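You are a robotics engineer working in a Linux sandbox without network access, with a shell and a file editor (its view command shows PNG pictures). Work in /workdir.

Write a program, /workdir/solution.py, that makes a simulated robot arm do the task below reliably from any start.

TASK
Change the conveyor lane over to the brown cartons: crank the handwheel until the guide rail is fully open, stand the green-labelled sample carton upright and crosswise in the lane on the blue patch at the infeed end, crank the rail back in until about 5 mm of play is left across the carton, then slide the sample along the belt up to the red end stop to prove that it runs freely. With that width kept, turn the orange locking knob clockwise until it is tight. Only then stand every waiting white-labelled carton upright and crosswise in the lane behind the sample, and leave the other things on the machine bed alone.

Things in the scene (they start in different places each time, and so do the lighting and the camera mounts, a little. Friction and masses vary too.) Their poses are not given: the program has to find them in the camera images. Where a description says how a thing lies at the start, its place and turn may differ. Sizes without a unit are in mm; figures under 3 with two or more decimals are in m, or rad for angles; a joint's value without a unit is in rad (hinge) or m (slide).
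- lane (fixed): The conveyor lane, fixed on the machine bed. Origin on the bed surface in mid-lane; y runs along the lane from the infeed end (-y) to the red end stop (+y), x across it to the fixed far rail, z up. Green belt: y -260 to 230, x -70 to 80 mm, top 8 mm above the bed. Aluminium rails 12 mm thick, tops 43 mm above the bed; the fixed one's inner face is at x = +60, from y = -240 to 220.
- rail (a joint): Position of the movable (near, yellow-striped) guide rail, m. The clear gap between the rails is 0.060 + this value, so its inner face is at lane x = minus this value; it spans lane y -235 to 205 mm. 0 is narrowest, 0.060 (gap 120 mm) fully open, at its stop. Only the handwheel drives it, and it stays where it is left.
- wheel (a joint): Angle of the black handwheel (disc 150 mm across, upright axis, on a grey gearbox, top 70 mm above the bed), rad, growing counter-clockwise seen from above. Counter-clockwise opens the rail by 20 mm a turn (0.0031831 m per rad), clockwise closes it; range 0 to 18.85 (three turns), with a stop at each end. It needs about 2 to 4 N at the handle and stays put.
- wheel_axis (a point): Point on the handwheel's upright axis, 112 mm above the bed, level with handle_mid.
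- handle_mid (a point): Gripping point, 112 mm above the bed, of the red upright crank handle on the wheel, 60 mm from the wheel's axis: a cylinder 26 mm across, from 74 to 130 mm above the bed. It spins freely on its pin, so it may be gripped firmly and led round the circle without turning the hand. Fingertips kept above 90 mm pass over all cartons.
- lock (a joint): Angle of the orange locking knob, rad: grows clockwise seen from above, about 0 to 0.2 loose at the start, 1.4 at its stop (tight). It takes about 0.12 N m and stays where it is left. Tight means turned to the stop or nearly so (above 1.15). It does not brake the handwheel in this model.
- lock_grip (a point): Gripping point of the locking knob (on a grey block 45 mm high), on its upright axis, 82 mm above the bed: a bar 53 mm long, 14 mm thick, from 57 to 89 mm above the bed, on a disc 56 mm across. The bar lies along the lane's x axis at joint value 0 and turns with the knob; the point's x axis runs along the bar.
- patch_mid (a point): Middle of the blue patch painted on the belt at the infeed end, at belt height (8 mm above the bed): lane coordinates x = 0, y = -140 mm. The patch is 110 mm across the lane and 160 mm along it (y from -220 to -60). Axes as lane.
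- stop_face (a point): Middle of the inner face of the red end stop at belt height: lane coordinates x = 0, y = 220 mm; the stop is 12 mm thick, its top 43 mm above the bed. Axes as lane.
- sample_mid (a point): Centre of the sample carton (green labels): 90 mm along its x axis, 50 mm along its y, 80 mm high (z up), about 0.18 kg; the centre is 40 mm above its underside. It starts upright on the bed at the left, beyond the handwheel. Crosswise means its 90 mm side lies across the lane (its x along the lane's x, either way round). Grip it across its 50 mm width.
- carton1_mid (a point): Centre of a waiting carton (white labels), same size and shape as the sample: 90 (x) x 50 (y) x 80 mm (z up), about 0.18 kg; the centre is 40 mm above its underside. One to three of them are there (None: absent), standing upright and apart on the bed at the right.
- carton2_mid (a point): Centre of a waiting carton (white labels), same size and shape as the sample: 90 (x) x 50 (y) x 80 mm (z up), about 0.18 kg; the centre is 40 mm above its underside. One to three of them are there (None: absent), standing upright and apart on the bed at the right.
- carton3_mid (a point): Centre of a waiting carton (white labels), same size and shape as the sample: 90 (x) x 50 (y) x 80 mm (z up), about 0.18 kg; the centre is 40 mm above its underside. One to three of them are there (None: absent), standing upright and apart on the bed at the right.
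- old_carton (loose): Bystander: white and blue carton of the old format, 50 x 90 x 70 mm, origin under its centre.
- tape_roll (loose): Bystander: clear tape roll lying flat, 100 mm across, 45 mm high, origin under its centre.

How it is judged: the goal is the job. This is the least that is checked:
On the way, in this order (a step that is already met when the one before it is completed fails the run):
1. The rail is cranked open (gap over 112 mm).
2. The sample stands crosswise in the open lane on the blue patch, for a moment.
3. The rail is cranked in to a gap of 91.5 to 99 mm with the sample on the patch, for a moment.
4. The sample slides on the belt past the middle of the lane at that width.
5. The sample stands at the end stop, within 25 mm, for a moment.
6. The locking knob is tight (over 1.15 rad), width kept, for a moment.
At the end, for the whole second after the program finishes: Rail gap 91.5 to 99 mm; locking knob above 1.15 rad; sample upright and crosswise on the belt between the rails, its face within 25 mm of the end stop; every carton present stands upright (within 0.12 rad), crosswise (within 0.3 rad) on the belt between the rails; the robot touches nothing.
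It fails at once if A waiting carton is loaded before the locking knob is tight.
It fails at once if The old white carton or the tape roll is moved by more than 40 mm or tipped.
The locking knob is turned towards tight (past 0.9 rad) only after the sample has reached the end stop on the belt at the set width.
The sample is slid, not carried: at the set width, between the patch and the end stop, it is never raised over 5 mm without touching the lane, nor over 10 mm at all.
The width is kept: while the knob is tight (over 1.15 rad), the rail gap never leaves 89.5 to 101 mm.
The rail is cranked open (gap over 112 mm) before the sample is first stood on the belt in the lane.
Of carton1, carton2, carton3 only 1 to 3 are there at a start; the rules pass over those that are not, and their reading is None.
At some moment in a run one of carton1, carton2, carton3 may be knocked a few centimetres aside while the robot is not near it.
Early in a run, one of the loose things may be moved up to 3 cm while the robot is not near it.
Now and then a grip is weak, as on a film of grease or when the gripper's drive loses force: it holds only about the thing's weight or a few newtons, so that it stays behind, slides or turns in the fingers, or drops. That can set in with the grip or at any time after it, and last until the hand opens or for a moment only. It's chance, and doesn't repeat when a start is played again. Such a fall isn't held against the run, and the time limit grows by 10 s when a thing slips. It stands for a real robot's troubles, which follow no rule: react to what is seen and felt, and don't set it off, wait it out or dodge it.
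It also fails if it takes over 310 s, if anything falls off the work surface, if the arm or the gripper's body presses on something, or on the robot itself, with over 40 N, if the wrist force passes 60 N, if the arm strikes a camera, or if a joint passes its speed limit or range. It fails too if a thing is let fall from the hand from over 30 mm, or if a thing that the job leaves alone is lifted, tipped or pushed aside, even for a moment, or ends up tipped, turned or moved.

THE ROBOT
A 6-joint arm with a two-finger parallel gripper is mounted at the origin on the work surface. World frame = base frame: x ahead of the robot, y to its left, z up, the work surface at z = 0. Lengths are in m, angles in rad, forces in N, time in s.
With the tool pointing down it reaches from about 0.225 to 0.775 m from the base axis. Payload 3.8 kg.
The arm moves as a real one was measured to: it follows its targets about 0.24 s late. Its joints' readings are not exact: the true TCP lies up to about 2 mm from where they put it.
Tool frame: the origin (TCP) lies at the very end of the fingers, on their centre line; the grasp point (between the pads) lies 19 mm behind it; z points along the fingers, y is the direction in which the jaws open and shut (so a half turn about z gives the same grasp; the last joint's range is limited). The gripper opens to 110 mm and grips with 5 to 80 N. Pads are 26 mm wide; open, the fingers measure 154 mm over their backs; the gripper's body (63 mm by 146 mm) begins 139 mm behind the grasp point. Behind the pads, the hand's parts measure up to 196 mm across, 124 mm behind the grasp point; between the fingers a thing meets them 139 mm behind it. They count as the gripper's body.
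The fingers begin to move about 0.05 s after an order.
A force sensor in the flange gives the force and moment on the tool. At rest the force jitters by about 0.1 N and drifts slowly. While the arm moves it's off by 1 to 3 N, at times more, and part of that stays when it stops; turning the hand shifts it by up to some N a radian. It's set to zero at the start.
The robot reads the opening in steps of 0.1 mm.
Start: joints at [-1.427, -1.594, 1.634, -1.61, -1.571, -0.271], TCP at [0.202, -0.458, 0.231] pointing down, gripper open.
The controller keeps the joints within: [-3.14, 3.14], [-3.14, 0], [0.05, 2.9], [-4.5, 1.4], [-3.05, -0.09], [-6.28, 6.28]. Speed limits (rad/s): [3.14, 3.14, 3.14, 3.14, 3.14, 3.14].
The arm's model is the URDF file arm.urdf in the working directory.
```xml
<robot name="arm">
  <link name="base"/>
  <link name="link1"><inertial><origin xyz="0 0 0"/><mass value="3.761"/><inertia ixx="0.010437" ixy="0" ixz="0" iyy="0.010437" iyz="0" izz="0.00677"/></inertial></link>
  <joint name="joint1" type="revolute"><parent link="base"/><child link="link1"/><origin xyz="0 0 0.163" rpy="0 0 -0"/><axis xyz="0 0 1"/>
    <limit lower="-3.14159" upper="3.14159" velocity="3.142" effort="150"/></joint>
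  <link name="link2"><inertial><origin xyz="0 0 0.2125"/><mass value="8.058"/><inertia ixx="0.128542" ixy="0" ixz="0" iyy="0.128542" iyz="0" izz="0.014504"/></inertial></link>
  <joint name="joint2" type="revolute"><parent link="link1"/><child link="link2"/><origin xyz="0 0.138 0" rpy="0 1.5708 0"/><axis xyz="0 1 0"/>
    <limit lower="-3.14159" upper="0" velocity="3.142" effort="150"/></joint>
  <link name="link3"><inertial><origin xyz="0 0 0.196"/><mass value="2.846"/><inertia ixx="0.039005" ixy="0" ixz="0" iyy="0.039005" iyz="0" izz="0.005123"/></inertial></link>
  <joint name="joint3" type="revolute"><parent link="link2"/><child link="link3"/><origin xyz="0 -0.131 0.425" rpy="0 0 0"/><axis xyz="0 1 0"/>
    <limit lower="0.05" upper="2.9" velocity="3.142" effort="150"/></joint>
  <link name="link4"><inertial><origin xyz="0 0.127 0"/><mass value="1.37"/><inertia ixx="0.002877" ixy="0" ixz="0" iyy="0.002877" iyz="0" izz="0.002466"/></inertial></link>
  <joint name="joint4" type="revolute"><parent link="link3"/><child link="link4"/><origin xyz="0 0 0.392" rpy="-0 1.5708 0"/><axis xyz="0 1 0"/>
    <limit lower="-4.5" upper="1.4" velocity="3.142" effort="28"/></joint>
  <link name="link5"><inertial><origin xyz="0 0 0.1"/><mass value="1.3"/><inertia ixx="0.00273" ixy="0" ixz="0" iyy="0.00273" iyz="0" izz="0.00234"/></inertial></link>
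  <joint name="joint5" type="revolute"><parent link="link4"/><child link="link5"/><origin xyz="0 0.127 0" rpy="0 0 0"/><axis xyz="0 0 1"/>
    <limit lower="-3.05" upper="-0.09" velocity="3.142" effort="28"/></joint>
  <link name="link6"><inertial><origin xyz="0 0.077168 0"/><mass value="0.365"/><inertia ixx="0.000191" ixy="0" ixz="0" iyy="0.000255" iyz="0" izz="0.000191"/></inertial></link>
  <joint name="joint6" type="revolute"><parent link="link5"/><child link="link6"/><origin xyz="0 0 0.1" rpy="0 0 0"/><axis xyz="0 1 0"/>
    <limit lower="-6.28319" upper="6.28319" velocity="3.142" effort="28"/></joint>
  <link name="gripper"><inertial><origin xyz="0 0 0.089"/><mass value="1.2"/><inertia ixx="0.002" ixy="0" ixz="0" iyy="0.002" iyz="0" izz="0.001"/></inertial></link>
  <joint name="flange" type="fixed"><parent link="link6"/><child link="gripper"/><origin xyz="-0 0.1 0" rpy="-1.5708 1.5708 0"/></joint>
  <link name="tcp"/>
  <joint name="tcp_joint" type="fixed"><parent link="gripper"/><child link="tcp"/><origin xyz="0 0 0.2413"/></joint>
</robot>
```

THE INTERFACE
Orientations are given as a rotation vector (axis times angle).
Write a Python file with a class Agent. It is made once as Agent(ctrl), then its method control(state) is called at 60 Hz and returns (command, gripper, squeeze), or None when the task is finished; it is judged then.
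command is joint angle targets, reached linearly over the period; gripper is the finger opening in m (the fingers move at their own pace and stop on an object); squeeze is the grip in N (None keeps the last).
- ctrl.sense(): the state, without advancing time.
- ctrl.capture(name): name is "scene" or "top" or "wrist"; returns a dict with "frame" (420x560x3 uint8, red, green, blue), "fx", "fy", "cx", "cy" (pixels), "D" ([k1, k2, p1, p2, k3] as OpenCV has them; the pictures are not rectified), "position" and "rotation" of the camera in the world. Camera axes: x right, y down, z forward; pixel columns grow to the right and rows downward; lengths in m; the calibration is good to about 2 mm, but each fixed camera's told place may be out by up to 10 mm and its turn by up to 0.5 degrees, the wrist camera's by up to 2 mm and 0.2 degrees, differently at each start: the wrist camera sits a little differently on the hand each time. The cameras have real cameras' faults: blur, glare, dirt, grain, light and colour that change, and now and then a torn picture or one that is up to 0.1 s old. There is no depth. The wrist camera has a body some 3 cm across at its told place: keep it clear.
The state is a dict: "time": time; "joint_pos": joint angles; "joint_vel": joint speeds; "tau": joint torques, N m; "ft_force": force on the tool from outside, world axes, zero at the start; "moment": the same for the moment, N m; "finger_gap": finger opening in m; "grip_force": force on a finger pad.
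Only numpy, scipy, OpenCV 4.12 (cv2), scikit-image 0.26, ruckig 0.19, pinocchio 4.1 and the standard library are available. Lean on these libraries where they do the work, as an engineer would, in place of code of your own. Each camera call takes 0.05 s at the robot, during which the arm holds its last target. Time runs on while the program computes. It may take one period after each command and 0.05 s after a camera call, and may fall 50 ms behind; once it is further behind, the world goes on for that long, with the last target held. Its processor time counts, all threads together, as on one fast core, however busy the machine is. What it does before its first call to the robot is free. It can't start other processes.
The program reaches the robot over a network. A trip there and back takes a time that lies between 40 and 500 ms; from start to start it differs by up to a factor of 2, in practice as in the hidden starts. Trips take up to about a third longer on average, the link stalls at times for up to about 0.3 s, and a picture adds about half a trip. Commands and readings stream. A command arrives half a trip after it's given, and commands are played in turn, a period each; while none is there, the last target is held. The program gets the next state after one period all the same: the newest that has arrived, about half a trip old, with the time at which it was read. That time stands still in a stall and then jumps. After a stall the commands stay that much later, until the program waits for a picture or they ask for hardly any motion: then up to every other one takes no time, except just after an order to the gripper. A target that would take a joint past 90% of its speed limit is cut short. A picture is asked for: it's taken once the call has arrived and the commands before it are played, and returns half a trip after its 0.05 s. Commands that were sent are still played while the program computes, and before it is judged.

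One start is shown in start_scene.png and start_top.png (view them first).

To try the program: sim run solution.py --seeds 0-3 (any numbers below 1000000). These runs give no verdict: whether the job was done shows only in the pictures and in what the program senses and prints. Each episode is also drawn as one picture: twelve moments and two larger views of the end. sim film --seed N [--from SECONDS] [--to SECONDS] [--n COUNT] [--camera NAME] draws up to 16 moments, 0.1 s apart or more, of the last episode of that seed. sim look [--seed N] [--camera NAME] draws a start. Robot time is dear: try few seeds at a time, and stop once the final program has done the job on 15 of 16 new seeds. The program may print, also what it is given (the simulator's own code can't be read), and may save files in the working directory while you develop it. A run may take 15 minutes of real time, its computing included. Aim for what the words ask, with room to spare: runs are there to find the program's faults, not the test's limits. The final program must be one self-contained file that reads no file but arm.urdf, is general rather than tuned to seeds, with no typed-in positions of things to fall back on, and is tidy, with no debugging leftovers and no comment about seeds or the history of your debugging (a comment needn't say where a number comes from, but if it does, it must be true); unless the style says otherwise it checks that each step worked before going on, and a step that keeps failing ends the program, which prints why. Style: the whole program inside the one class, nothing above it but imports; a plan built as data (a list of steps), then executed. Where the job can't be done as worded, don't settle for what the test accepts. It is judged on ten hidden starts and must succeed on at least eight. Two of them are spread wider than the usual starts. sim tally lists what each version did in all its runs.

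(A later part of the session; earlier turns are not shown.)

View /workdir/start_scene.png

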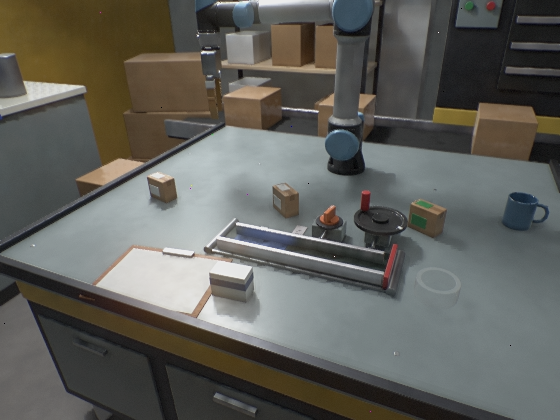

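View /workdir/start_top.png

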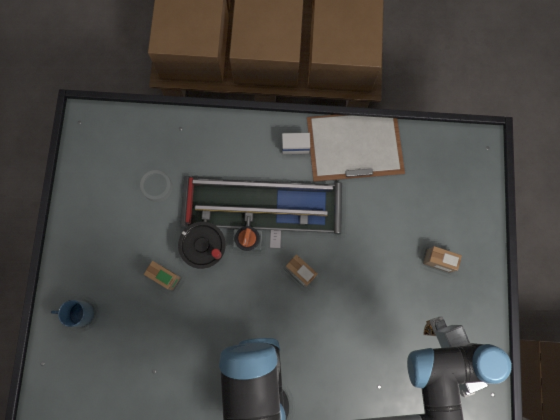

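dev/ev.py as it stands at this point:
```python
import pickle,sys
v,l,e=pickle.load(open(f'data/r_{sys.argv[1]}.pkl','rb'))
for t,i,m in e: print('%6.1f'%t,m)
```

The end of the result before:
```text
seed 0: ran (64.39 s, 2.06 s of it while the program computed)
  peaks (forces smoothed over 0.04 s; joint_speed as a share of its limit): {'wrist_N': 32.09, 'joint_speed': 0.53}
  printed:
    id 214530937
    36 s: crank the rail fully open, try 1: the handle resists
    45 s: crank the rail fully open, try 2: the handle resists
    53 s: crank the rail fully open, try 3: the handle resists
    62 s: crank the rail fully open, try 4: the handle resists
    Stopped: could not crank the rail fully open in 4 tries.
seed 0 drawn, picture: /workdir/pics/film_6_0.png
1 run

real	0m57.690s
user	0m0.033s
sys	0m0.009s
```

```bash
cd /workdir; python dev/ev.py 214530937; cat > dev/tr.py <<'E'
import pickle,sys,numpy as np
np.set_printoptions(precision=2,suppress=True,linewidth=200)
v,l,e=pickle.load(open(f'data/r_{sys.argv[1]}.pkl','rb'))
t0,t1,n=float(sys.argv[2]),float(sys.argv[3]),int(sys.argv[4])
for r in l[(l[:,0]>t0)&(l[:,0]<t1)][::n]:
    print('%6.2f | %6.1f %6.1f %6.1f %5.3f | d %5.1f %5.1f %5.1f | F %5.1f %5.1f %5.1f M %5.2f %5.2f %5.2f | gap %5.1f g %4.1f'%(r[0],*(r[1:4]*1e3),r[4],*((r[5:8]-r[1:4])*1e3),*r[9:15],r[15]*1e3,r[16]))
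E
python dev/tr.py 214530937 19 45 10
```

```text
   0.0 STEP find the machine
   5.9 fit [3] q=0.49 lane=[ 0.6095  0.0508 -0.0632] rail=[0.0131]
  14.0 fit [2, 3, 4, 5, 6] q=0.52 lane=[ 0.6074  0.049  -0.0575] rail=[0.0104] wheel=[0.4749 0.2276] knob=[0.4954 0.0853] crank=[-2.1742] mount=[-0.0014  0.0006  0.0025  0.0044  0.0046 -0.0039]
  14.0 STEP crank the rail fully open
  19.0 fit [7] q=0.85 wheel=[0.4748 0.2276] crank=[-2.1744]
  36.3 FAIL the handle resists
  37.7 STEP crank the rail fully open
  39.5 fit [8] q=0.83 wheel=[0.4746 0.2275] crank=[-0.0511]
  44.9 FAIL the handle resists
  46.4 STEP crank the rail fully open
  47.9 fit [9] q=0.83 wheel=[0.4746 0.2275] crank=[-0.0482]
  53.4 FAIL the handle resists
  54.7 STEP crank the rail fully open
  56.3 fit [10] q=0.84 wheel=[0.4746 0.2274] crank=[-0.0481]
  61.6 FAIL the handle resists
 19.01 |  405.8  225.3  155.0 3.083 | d  -0.1   0.0  -0.0 | F -10.7  -4.2  -0.5 M -0.16  0.35 -0.06 | gap 110.0 g  0.0
 19.57 |  405.8  225.4  155.0 3.084 | d   0.4  -0.6  -0.0 | F -10.5  -4.4   0.2 M -0.15  0.36 -0.09 | gap 105.2 g  0.0
 19.73 |  405.9  225.2  155.0 3.087 | d   4.2  -5.6  -0.0 | F -10.8  -4.0   0.3 M -0.13  0.37 -0.09 | gap  59.0 g  0.0
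 19.90 |  407.5  223.0  155.0 3.130 | d  11.2 -15.1  -0.0 | F -12.6  -4.5   0.0 M -0.10  0.43 -0.10 | gap  55.1 g  0.0
 20.07 |  412.7  216.1  155.0 3.263 | d  16.6 -22.5  -0.0 | F -11.6  -5.6  -1.4 M -0.15  0.42 -0.11 | gap  55.0 g  0.0
 20.23 |  421.3  204.6  155.0 3.483 | d  15.9 -21.8  -0.0 | F -14.0  -8.4  -0.7 M -0.28  0.43 -0.14 | gap  55.0 g  0.0
 20.40 |  430.5  192.3  155.0 3.716 | d  10.0 -13.8  -0.0 | F -13.3 -10.5   0.4 M -0.40  0.42 -0.15 | gap  55.0 g  0.0
 20.57 |  436.9  183.6  155.0 3.880 | d   3.9  -5.4   0.0 | F -12.8 -12.4  -0.2 M -0.48  0.41 -0.15 | gap  55.0 g  0.0
 20.73 |  439.6  179.7  155.0 3.952 | d   1.1  -1.5   0.0 | F -13.4 -12.5  -0.5 M -0.47  0.40 -0.15 | gap  55.0 g  0.0
 20.90 |  440.4  178.6  155.0 3.975 | d   0.3  -0.4   0.0 | F -12.9 -13.2  -0.3 M -0.46  0.44 -0.17 | gap  55.0 g  0.0
 21.07 |  440.7  178.3  155.0 3.981 | d   0.1  -0.1  -0.0 | F -13.0 -13.1  -0.0 M -0.46  0.44 -0.17 | gap  55.0 g  0.0
 21.23 |  440.7  178.2  155.0 3.982 | d   0.0  -0.0   0.0 | F -12.7 -13.0  -0.0 M -0.47  0.43 -0.18 | gap  55.0 g  0.0
 21.40 |  440.7  178.2  155.0 3.983 | d   0.0  -0.0  -2.1 | F -12.9 -12.8   0.1 M -0.46  0.44 -0.18 | gap  55.0 g  0.0
 21.57 |  440.8  178.2  154.5 3.983 | d  -0.0  -0.0 -11.1 | F -12.5 -12.6   0.0 M -0.45  0.43 -0.16 | gap  55.0 g  0.0
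 21.73 |  440.8  178.2  149.5 3.983 | d  -0.1  -0.0 -16.2 | F -12.5 -12.9   0.3 M -0.45  0.42 -0.16 | gap  55.0 g  0.0
 21.90 |  440.8  178.2  141.1 3.983 | d  -0.1  -0.0 -17.8 | F -13.0 -13.2   0.6 M -0.47  0.43 -0.17 | gap  55.0 g  0.0
 22.07 |  440.8  178.2  131.5 3.983 | d  -0.1  -0.0 -18.2 | F -12.2 -13.4   1.1 M -0.46  0.43 -0.16 | gap  55.0 g  0.0
 22.23 |  440.8  178.2  121.6 3.983 | d  -0.1  -0.0 -18.3 | F -13.5 -13.4   0.9 M -0.45  0.45 -0.17 | gap  55.0 g  0.0
 22.40 |  440.8  178.2  111.6 3.983 | d  -0.1  -0.0 -16.2 | F -13.1 -12.8   0.2 M -0.46  0.42 -0.17 | gap  55.0 g  0.0
 22.57 |  440.8  178.2  102.2 3.983 | d  -0.0  -0.0  -7.2 | F -12.8 -13.5   0.3 M -0.47  0.42 -0.18 | gap  55.0 g  0.0
 22.73 |  440.7  178.2   97.1 3.983 | d   0.0   0.0  -2.1 | F -13.0 -12.9   0.2 M -0.47  0.43 -0.18 | gap  55.0 g  0.0
 22.90 |  440.7  178.2   95.5 3.983 | d   0.0   0.0  -0.5 | F -12.7 -13.0   0.2 M -0.45  0.43 -0.18 | gap  55.0 g  0.0
 23.07 |  440.8  178.1   95.2 3.983 | d  -0.0   0.1  -0.2 | F -13.2 -13.8   1.6 M -0.58  0.51 -0.16 | gap  23.8 g 15.0
 23.23 |  440.8  178.1   95.1 3.983 | d  -0.0   0.0  -0.1 | F -13.5 -14.0   2.5 M -0.62  0.68 -0.16 | gap  23.8 g 15.0
 23.40 |  440.8  178.1   95.1 3.983 | d  -0.0   0.0  -0.1 | F -13.5 -13.9   2.6 M -0.64  0.72 -0.19 | gap  23.8 g 15.0
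 23.57 |  440.8  178.2   95.1 3.983 | d   0.2  -0.1  -0.1 | F -13.5 -13.9   2.5 M -0.64  0.72 -0.16 | gap  23.8 g 15.0
 23.73 |  440.8  178.1   95.1 3.983 | d   2.3  -1.6  -0.1 | F -14.7 -13.5   3.1 M -0.48  1.03 -0.16 | gap  23.8 g 15.0
 23.90 |  441.6  177.6   95.1 3.983 | d   6.7  -4.2  -0.1 | F -14.5 -12.8   2.7 M -0.39  1.04 -0.17 | gap  23.8 g 15.0
 24.07 |  444.6  175.7   95.1 3.983 | d  12.3  -6.1  -0.1 | F -15.1 -12.1   1.8 M -0.25  0.97 -0.16 | gap  23.8 g 15.0
 24.23 |  450.5  172.7   95.1 3.983 | d  18.5  -5.8  -0.1 | F -14.0 -11.8   1.5 M -0.07  0.94 -0.16 | gap  23.8 g 15.0
 24.40 |  459.8  169.5   95.1 3.983 | d  22.4  -2.4  -0.1 | F -14.9 -12.0   0.8 M -0.06  0.98 -0.18 | gap  23.8 g 15.0
 24.57 |  471.5  167.8   95.1 3.983 | d  23.5   2.4  -0.1 | F -14.4 -12.1   1.5 M -0.16  1.02 -0.15 | gap  23.8 g 15.0
 24.73 |  484.2  168.6   95.1 3.983 | d  22.7   7.3  -0.1 | F -16.2 -12.5   0.7 M -0.06  1.12 -0.18 | gap  23.8 g 15.0
 24.90 |  496.6  172.0   95.0 3.983 | d  20.7  12.0  -0.0 | F -15.7 -11.7   0.8 M  0.01  1.30 -0.18 | gap  23.9 g 15.0
 25.07 |  508.0  178.0   95.0 3.983 | d  17.7  16.1  -0.0 | F -15.5 -11.8   1.2 M  0.01  1.51 -0.17 | gap  23.9 g 15.0
 25.23 |  517.9  186.3   95.0 3.983 | d  13.8  19.5  -0.0 | F -16.0 -13.9   2.3 M -0.10  1.71 -0.19 | gap  23.9 g 15.0
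 25.40 |  525.7  196.6   95.0 3.983 | d   9.3  22.0   0.0 | F -17.4 -13.0   2.6 M -0.33  1.87 -0.17 | gap  23.9 g 15.0
 25.57 |  531.2  208.2   95.0 3.983 | d   4.4  23.5   0.0 | F -16.8 -14.5   1.9 M -0.60  1.92 -0.15 | gap  23.9 g 15.0
 25.73 |  534.1  220.8   95.0 3.983 | d  -0.9  23.9  -0.0 | F -18.3 -14.4   4.2 M -0.91  1.86 -0.17 | gap  23.8 g 15.0
 25.90 |  534.3  233.7   95.0 3.983 | d  -6.0  23.2  -0.0 | F -16.1 -15.5   2.9 M -1.21  1.51 -0.17 | gap  23.8 g 15.0
 26.07 |  531.7  246.3   95.1 3.983 | d -11.0  21.4  -0.1 | F -14.8 -16.7   3.3 M -1.31  0.99 -0.17 | gap  23.8 g 15.0
 26.23 |  526.4  258.1   95.1 3.983 | d -15.5  18.5  -0.1 | F -12.8 -15.9   1.3 M -1.16  0.40 -0.16 | gap  23.8 g 15.0
 26.40 |  518.7  268.6   95.1 3.983 | d -19.1  14.7  -0.1 | F -10.6 -15.5   0.6 M -0.89 -0.05 -0.20 | gap  23.8 g 15.0
 26.57 |  508.9  277.1   95.1 3.983 | d -21.8  10.2  -0.1 | F -10.1 -14.0  -1.1 M -0.50 -0.32 -0.18 | gap  23.8 g 15.0
 26.73 |  497.4  283.4   95.1 3.983 | d -23.5   5.1  -0.1 | F -10.2 -12.7  -1.6 M -0.06 -0.42 -0.18 | gap  23.8 g 15.0
 26.90 |  484.9  287.1   95.1 3.983 | d -24.0  -0.1  -0.1 | F -10.8 -10.9  -2.1 M  0.30 -0.33 -0.18 | gap  23.8 g 15.0
 26.92 |  482.3  287.5   95.1 3.983 | d -33.9  -4.9  -0.1 | F -10.3 -10.2  -2.1 M  0.34 -0.31 -0.17 | gap  23.8 g 15.0
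 27.23 |  464.2  287.3   95.1 3.983 | d -27.0 -11.7  -0.1 | F -10.9 -12.8  -1.5 M -0.42 -0.13 -0.16 | gap  23.8 g 15.0
 27.40 |  458.2  285.9   95.1 3.983 | d -30.4 -19.5  -0.1 | F -10.6 -12.0  -0.5 M -0.08 -0.14 -0.16 | gap  23.8 g 15.0
 27.57 |  448.3  282.0   95.1 3.983 | d -27.8 -26.6  -0.1 | F -11.7 -10.4  -1.0 M  0.36  0.14 -0.17 | gap  23.8 g 15.0
 27.73 |  437.8  275.4   95.1 3.983 | d -22.0 -32.3  -0.1 | F -13.0  -9.9  -1.2 M  0.62  0.51 -0.17 | gap  23.8 g 15.0
 27.90 |  428.6  266.4   95.1 3.983 | d -14.7 -36.4  -0.1 | F -13.4 -10.4  -0.4 M  0.66  0.84 -0.17 | gap  23.9 g 15.0
 28.07 |  421.4  255.6   95.1 3.983 | d  -6.6 -38.7  -0.1 | F -14.6 -10.1   0.9 M  0.56  1.12 -0.17 | gap  23.9 g 15.0
 28.23 |  416.7  243.5   95.1 3.983 | d   1.8 -39.2  -0.1 | F -16.3 -10.3   1.0 M  0.41  1.40 -0.18 | gap  23.9 g 15.0
 28.40 |  414.7  230.6   95.1 3.983 | d  10.2 -37.9  -0.1 | F -16.9 -11.2   3.1 M  0.19  1.62 -0.17 | gap  23.9 g 15.0
 28.42 |  414.6  228.0   95.1 3.983 | d  18.9 -45.2  -0.1 | F -17.8 -11.2   3.5 M  0.16  1.67 -0.17 | gap  23.9 g 15.0
 28.73 |  419.1  205.1   95.1 3.983 | d  25.0 -30.2  -0.1 | F -17.1 -12.7   3.8 M -0.41  1.67 -0.17 | gap  23.9 g 15.0
 28.90 |  424.1  195.3   95.1 3.983 | d  32.0 -25.7  -0.1 | F -15.0 -12.7   2.7 M -0.16  1.07 -0.17 | gap  23.8 g 15.0
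 29.07 |  431.3  186.1   95.1 3.983 | d  37.7 -19.2  -0.1 | F -14.9 -13.2   3.4 M -0.36  1.20 -0.17 | gap  23.8 g 15.0
 29.23 |  440.9  178.1   95.0 3.983 | d  41.3 -10.9  -0.0 | F -15.2 -14.4   1.1 M -0.50  1.18 -0.16 | gap  23.8 g 15.0
 29.40 |  452.3  172.0   95.1 3.983 | d  42.7  -1.9  -0.1 | F -15.7 -13.7   1.7 M -0.51  1.09 -0.16 | gap  23.8 g 15.0
 29.57 |  464.8  168.5   95.1 3.983 | d  42.2   7.3  -0.1 | F -15.2 -13.3   1.0 M -0.39  1.04 -0.19 | gap  23.8 g 15.0
 29.73 |  477.7  167.8   95.0 3.983 | d  39.6  16.1  -0.0 | F -15.3 -12.4   0.4 M -0.28  1.06 -0.17 | gap  23.8 g 15.0
 29.90 |  490.4  169.9   95.0 3.983 | d  35.3  24.2  -0.0 | F -14.8 -11.7  -0.5 M -0.05  1.19 -0.17 | gap  23.8 g 15.0
 30.07 |  502.4  174.7   95.0 3.983 | d  29.3  31.1  -0.0 | F -15.6 -12.3   1.1 M -0.01  1.38 -0.17 | gap  23.9 g 15.0
 30.15 |  509.1  178.7   95.0 3.983 | d  26.0  39.8  -0.0 | F -16.9 -12.4   1.8 M -0.03  1.48 -0.15 | gap  23.9 g 15.0
 30.40 |  522.1  191.3   95.0 3.983 | d  13.5  40.5  -0.0 | F -16.4 -12.8   2.1 M -0.21  1.78 -0.16 | gap  23.9 g 15.0
 30.57 |  528.8  202.3   95.0 3.983 | d   4.5  42.5   0.0 | F -17.5 -14.5   2.9 M -0.46  1.90 -0.17 | gap  23.9 g 15.0
 30.73 |  533.0  214.4   95.0 3.983 | d  -4.8  42.4   0.0 | F -18.0 -14.0   3.2 M -0.76  1.89 -0.16 | gap  23.9 g 15.0
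 30.90 |  534.5  227.2   95.0 3.983 | d -13.9  40.5  -0.0 | F -16.8 -15.5   3.5 M -1.07  1.72 -0.16 | gap  23.8 g 15.0
 31.07 |  533.3  240.1   95.1 3.983 | d -22.3  36.6  -0.1 | F -15.8 -16.1   3.1 M -1.29  1.30 -0.17 | gap  23.8 g 15.0
 31.23 |  529.4  252.3   95.1 3.983 | d -29.8  30.9  -0.1 | F -12.7 -14.9   1.6 M -1.27  0.68 -0.17 | gap  23.8 g 15.0
 31.40 |  522.9  263.5   95.1 3.983 | d -35.8  23.7  -0.1 | F -12.2 -15.5   1.1 M -1.04  0.15 -0.17 | gap  23.8 g 15.0
 31.57 |  514.0  273.1   95.1 3.983 | d -40.1  15.4  -0.1 | F -10.7 -14.3  -0.0 M -0.69 -0.21 -0.15 | gap  23.8 g 15.0
 31.73 |  503.3  280.6   95.1 3.983 | d -42.5   6.3  -0.1 | F  -9.9 -11.9  -0.2 M -0.28 -0.40 -0.18 | gap  23.8 g 15.0
 31.90 |  491.2  285.6   95.1 3.983 | d -42.8  -3.0  -0.1 | F -10.3 -11.4  -2.3 M  0.14 -0.39 -0.18 | gap  23.8 g 15.0
 32.07 |  478.4  287.8   95.1 3.983 | d -41.1 -12.3  -0.1 | F -10.6  -9.9  -1.7 M  0.46 -0.23 -0.18 | gap  23.8 g 15.0
 32.23 |  465.3  287.2   95.1 3.983 | d -37.5 -20.9  -0.1 | F -11.4  -9.5  -2.2 M  0.68 -0.02 -0.16 | gap  23.8 g 15.0
 32.40 |  452.7  283.8   95.1 3.983 | d -32.2 -28.4  -0.1 | F -12.1  -8.9  -1.4 M  0.72  0.23 -0.18 | gap  23.8 g 15.0
 32.57 |  441.2  277.7   95.1 3.983 | d -25.3 -34.7  -0.1 | F -13.1  -9.4  -0.6 M  0.74  0.51 -0.17 | gap  23.8 g 15.0
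 32.73 |  431.2  269.3   95.1 3.983 | d -17.3 -39.3  -0.1 | F -13.5  -9.3  -0.4 M  0.71  0.77 -0.16 | gap  23.9 g 15.0
 32.90 |  423.3  259.0   95.1 3.983 | d  -8.5 -42.1  -0.1 | F -14.3 -10.0   0.3 M  0.61  1.08 -0.18 | gap  23.9 g 15.0
 33.07 |  417.8  247.2   95.1 3.983 | d   0.7 -43.0  -0.1 | F -15.4 -10.2   1.6 M  0.46  1.33 -0.17 | gap  23.9 g 15.0
 33.23 |  415.0  234.5   95.1 3.983 | d   9.9 -41.8  -0.1 | F -15.5 -10.8   2.5 M  0.26  1.58 -0.15 | gap  23.9 g 15.0
 33.40 |  414.9  221.5   95.0 3.983 | d  18.6 -38.7  -0.0 | F -17.2 -11.4   3.4 M -0.01  1.77 -0.16 | gap  23.9 g 15.0
 33.57 |  417.7  208.8   95.1 3.983 | d  26.4 -33.8  -0.1 | F -16.5 -12.9   4.2 M -0.28  1.77 -0.17 | gap  23.9 g 15.0
 33.73 |  423.2  196.9   95.1 3.983 | d  33.0 -27.4  -0.1 | F -17.0 -13.0   3.9 M -0.50  1.69 -0.16 | gap  23.9 g 15.0
 33.90 |  431.0  186.6   95.1 3.983 | d  38.0 -19.6  -0.1 | F -15.5 -14.4   4.0 M -0.67  1.51 -0.16 | gap  23.8 g 15.0
 34.07 |  440.9  178.1   95.0 3.983 | d  41.4 -11.0  -0.0 | F -15.5 -13.8   1.7 M -0.62  1.26 -0.18 | gap  23.8 g 15.0
 34.23 |  452.3  172.0   95.1 3.983 | d  42.8  -1.9  -0.1 | F -14.9 -14.0   1.2 M -0.55  1.11 -0.17 | gap  23.8 g 15.0
 34.40 |  464.8  168.5   95.1 3.983 | d  42.2   7.3  -0.1 | F -14.9 -13.5   0.5 M -0.42  1.03 -0.17 | gap  23.8 g 15.0
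 34.57 |  477.7  167.8   95.0 3.983 | d  39.6  16.1  -0.0 | F -15.9 -12.7   0.9 M -0.29  1.04 -0.17 | gap  23.8 g 15.0
 34.73 |  490.4  169.9   95.0 3.983 | d  35.3  24.2  -0.0 | F -14.9 -12.5   1.1 M -0.07  1.19 -0.17 | gap  23.8 g 15.0
 34.90 |  502.5  174.7   95.0 3.983 | d  29.3  31.2  -0.0 | F -16.9 -11.4   1.2 M -0.01  1.39 -0.17 | gap  23.9 g 15.0
 35.07 |  513.2  181.9   95.0 3.983 | d  21.9  36.7  -0.0 | F -16.3 -12.6   0.8 M -0.05  1.57 -0.15 | gap  23.9 g 15.0
 35.23 |  522.1  191.3   95.0 3.983 | d  13.3  40.0  -0.0 | F -16.5 -12.8   2.7 M -0.21  1.77 -0.17 | gap  23.9 g 15.0
 35.40 |  528.8  202.3   95.0 3.983 | d   4.9  38.7   0.0 | F -17.4 -13.6   2.2 M -0.47  1.90 -0.16 | gap  23.9 g 15.0
 35.57 |  533.0  214.4   95.0 3.983 | d  -1.4  32.7   0.0 | F -16.5 -15.4   2.9 M -0.77  1.82 -0.18 | gap  23.8 g 15.0
 35.73 |  534.6  225.9   95.0 3.983 | d  -4.1  24.1  -0.0 | F -17.0 -37.4   5.2 M -8.27  1.64 -0.17 | gap  24.0 g 15.0
 35.90 |  536.5  233.9   95.4 3.980 | d  -0.6  -4.5  -0.2 | F   9.3 -34.2  -7.7 M -6.96 -6.67  0.07 | gap  30.8 g 15.0
 36.07 |  535.2  241.4   95.5 3.981 | d   0.7 -12.0  -0.2 | F  13.0 -29.7  -9.1 M -5.74 -7.62  0.25 | gap  41.7 g 15.0
 36.23 |  535.2  242.0   95.6 3.981 | d   0.7 -12.6  -0.3 | F  11.7 -29.8 -11.9 M -5.60 -7.67  0.22 | gap  39.8 g 15.0
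 36.40 |  537.4  231.4   95.6 3.979 | d  -1.0   4.3  -0.1 | F   9.9 -29.3  -9.7 M -5.49 -6.75  0.00 | gap  24.4 g 15.0
 36.57 |  535.9  233.5   95.3 3.980 | d   0.5   2.2   0.2 | F -12.7 -13.0   0.3 M -0.46  0.43 -0.18 | gap  44.9 g  0.0
 36.73 |  536.2  235.0   95.5 3.980 | d   0.2   0.7   3.1 | F -13.0 -12.9  -0.1 M -0.46  0.43 -0.16 | gap  46.2 g  0.0
 36.90 |  536.3  235.5   96.3 3.980 | d   0.1   0.2  22.8 | F -12.5 -13.4  -0.5 M -0.45  0.43 -0.16 | gap  46.2 g  0.0
 37.07 |  536.3  235.6  105.4 3.980 | d   0.1   0.1  39.7 | F -12.5 -13.9  -0.7 M -0.45  0.43 -0.16 | gap  46.2 g  0.0
 37.23 |  536.7  235.7  125.8 3.980 | d  -0.3  -0.0  29.0 | F -12.7 -13.4   0.2 M -0.46  0.41 -0.17 | gap  46.2 g  0.0
 37.40 |  536.8  235.8  144.3 3.980 | d  -0.4  -0.1  10.7 | F -12.3 -13.3   0.6 M -0.45  0.42 -0.17 | gap  46.2 g  0.0
 37.57 |  536.6  235.7  152.0 3.980 | d  -0.2  -0.0   3.0 | F -12.7 -13.6  -0.6 M -0.45  0.43 -0.16 | gap  46.2 g  0.0
 37.73 |  536.4  235.7  154.2 3.980 | d  -0.1  -0.0   0.8 | F -13.0 -13.3   0.1 M -0.47  0.43 -0.17 | gap  46.2 g  0.0
 37.90 |  536.4  235.7  154.8 3.980 | d  -5.3  -0.4   0.2 | F -13.1 -13.5   0.4 M -0.46  0.43 -0.19 | gap  69.1 g  0.0
 38.07 |  534.7  235.5  154.9 3.968 | d -25.4  -2.0   0.1 | F -12.4 -12.4  -0.1 M -0.44  0.36 -0.17 | gap 108.1 g  0.0
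 38.23 |  524.0  234.7  155.0 3.893 | d -52.0  -4.1   0.0 | F -12.0 -12.9   1.0 M -0.42  0.26 -0.15 | gap 109.9 g  0.0
 38.40 |  498.9  232.7  155.3 3.721 | d -64.6  -5.2  -0.3 | F -12.7 -11.6   0.8 M -0.35  0.34 -0.13 | gap 110.0 g  0.0
 38.57 |  464.2  230.1  155.8 3.485 | d -52.7  -4.3  -0.8 | F -13.4  -6.3   1.2 M -0.27  0.47 -0.13 | gap 110.0 g  0.0
 38.73 |  433.0  227.7  155.8 3.273 | d -27.3  -2.4  -0.8 | F -12.1  -4.3  -0.2 M -0.20  0.53 -0.11 | gap 110.0 g  0.0
 38.90 |  414.8  226.2  155.4 3.148 | d  -9.1  -0.8  -0.4 | F -11.7  -5.0   0.7 M -0.15  0.47 -0.11 | gap 110.0 g  0.0
 39.07 |  408.2  225.6  155.2 3.102 | d  -2.5  -0.3  -0.2 | F -11.1  -3.6   0.3 M -0.13  0.40 -0.09 | gap 110.0 g  0.0
 39.23 |  406.4  225.4  155.1 3.089 | d  -0.6  -0.1  -0.1 | F -11.1  -3.3  -0.3 M -0.13  0.36 -0.10 | gap 110.0 g  0.0
 39.40 |  405.9  225.3  155.0 3.085 | d  -0.2  -0.0  -0.0 | F -10.7  -4.0   0.2 M -0.15  0.34 -0.09 | gap 110.0 g  0.0
 39.97 |  405.7  225.3  155.0 3.084 | d   0.0   0.0   0.0 | F -10.5  -3.7   0.1 M -0.13  0.36 -0.10 | gap 110.0 g  0.0
 40.13 |  405.7  225.3  155.0 3.084 | d   7.1  -0.0  -0.0 | F -10.6  -3.6  -0.2 M -0.14  0.37 -0.10 | gap  84.0 g  0.0
 40.30 |  408.3  225.3  155.0 3.082 | d  34.4  -0.3   0.0 | F -12.1  -3.0  -0.0 M -0.14  0.49 -0.08 | gap  56.0 g  0.0
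 40.47 |  422.8  225.4  155.3 3.068 | d  64.2  -0.6  -0.3 | F -10.8  -3.2  -0.3 M -0.14  0.54 -0.09 | gap  55.0 g  0.0
 40.63 |  454.7  225.3  155.8 3.039 | d  67.6  -0.8  -0.8 | F -11.3  -4.2   0.8 M -0.13  0.41 -0.08 | gap  55.0 g  0.0
 40.80 |  492.7  225.1  155.9 3.003 | d  41.4  -0.6  -0.9 | F -10.1  -3.7   0.2 M -0.10  0.21 -0.08 | gap  55.0 g  0.0
 40.97 |  519.4  224.7  155.4 2.979 | d  15.1  -0.2  -0.4 | F  -8.9  -3.7  -0.4 M -0.11  0.19 -0.08 | gap  55.0 g  0.0
 41.13 |  530.2  224.5  155.1 2.968 | d   4.3  -0.0  -0.1 | F -10.0  -2.7   0.2 M -0.12  0.28 -0.08 | gap  55.0 g  0.0
 41.30 |  533.4  224.5  155.0 2.965 | d   1.1  -0.0   0.0 | F  -9.7  -2.8  -0.2 M -0.10  0.31 -0.08 | gap  55.0 g  0.0
 41.47 |  534.2  224.5  155.0 2.965 | d   0.3   0.0   0.0 | F  -9.7  -2.9   0.1 M -0.09  0.33 -0.07 | gap  55.0 g  0.0
 41.63 |  534.4  224.5  155.0 2.965 | d   0.1   0.0  -0.9 | F -10.1  -2.4  -0.3 M -0.10  0.33 -0.08 | gap  55.0 g  0.0
 41.80 |  534.5  224.5  154.8 2.964 | d  -0.0  -0.0  -9.5 | F -10.1  -3.1   0.6 M -0.11  0.33 -0.07 | gap  55.0 g  0.0
 41.97 |  534.6  224.5  150.9 2.964 | d  -0.1  -0.0 -15.6 | F  -9.9  -3.5   0.2 M -0.10  0.33 -0.07 | gap  55.0 g  0.0
 42.13 |  534.6  224.5  142.9 2.964 | d  -0.1  -0.0 -17.6 | F  -9.7  -3.7   0.1 M -0.11  0.34 -0.07 | gap  55.0 g  0.0
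 42.30 |  534.6  224.5  133.5 2.964 | d  -0.1  -0.0 -18.1 | F  -9.2  -3.6   0.3 M -0.12  0.34 -0.07 | gap  55.0 g  0.0
 42.47 |  534.6  224.5  123.6 2.964 | d  -0.1  -0.0 -18.3 | F -10.2  -3.4  -0.2 M -0.11  0.32 -0.08 | gap  55.0 g  0.0
 42.63 |  534.6  224.5  113.6 2.964 | d  -0.1  -0.0 -17.4 | F  -9.6  -3.4   0.5 M -0.10  0.33 -0.07 | gap  55.0 g  0.0
 42.80 |  534.5  224.5  103.9 2.964 | d  -0.0  -0.0  -8.9 | F  -9.5  -2.7   0.2 M -0.09  0.34 -0.08 | gap  55.0 g  0.0
 42.97 |  534.5  224.4   97.7 2.964 | d   0.0   0.0  -2.7 | F  -9.9  -2.5  -0.0 M -0.10  0.34 -0.08 | gap  55.0 g  0.0
 43.13 |  534.5  224.4   95.7 2.964 | d   0.0   0.0  -0.7 | F -10.0  -3.1   0.4 M -0.11  0.32 -0.07 | gap  55.0 g  0.0
 43.30 |  534.5  224.4   95.2 2.964 | d   0.0   0.0  -0.2 | F  -9.8  -3.5   0.6 M -0.07  0.32 -0.07 | gap  25.9 g  0.4
 43.47 |  534.5  224.5   95.1 2.964 | d  -0.0  -0.0  -0.1 | F -10.0  -2.4   1.2 M -0.06  0.44 -0.08 | gap  23.8 g 15.0
 43.63 |  534.6  224.5   95.1 2.964 | d  -0.0  -0.0  -0.1 | F -10.4  -2.8   1.6 M -0.06  0.48 -0.08 | gap  23.8 g 15.0
 43.80 |  534.6  224.5   95.1 2.964 | d  -0.0   0.1  -0.1 | F -10.7  -2.4   1.8 M -0.08  0.49 -0.08 | gap  23.8 g 15.0
 43.88 |  534.5  224.5   95.1 2.964 | d   0.1   2.5  -0.1 | F -10.3  -2.9   1.7 M -0.08  0.48 -0.08 | gap  23.8 g 15.0
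 44.13 |  534.5  224.8   95.1 2.964 | d   0.1   7.9  -0.1 | F -11.1  -4.6   2.4 M -0.62  0.72 -0.07 | gap  23.8 g 15.0
 44.30 |  534.6  225.4   95.1 2.964 | d  -1.1  16.3  -0.1 | F -13.2 -14.9   4.4 M -3.99  1.36 -0.07 | gap  23.9 g 15.0
 44.47 |  534.8  227.1   95.0 2.963 | d  -0.0  -0.3  -0.0 | F -14.5 -32.9   7.2 M -9.92  1.85 -0.07 | gap  25.9 g 15.1
 44.63 |  534.2  233.9   95.0 2.962 | d   0.6  -7.1   0.0 | F -13.7 -34.1   6.6 M -9.91  1.83 -0.14 | gap  40.1 g 15.0
 44.80 |  533.9  232.1   95.0 2.962 | d   0.9  -5.3   0.0 | F -15.6 -32.5   7.6 M -9.85  2.20 -0.13 | gap  33.1 g 15.0
 44.97 |  534.5  226.2   95.0 2.961 | d   0.0   0.1   0.0 | F -15.8 -23.5   5.8 M -6.85  2.29 -0.08 | gap  24.2 g 15.0
```

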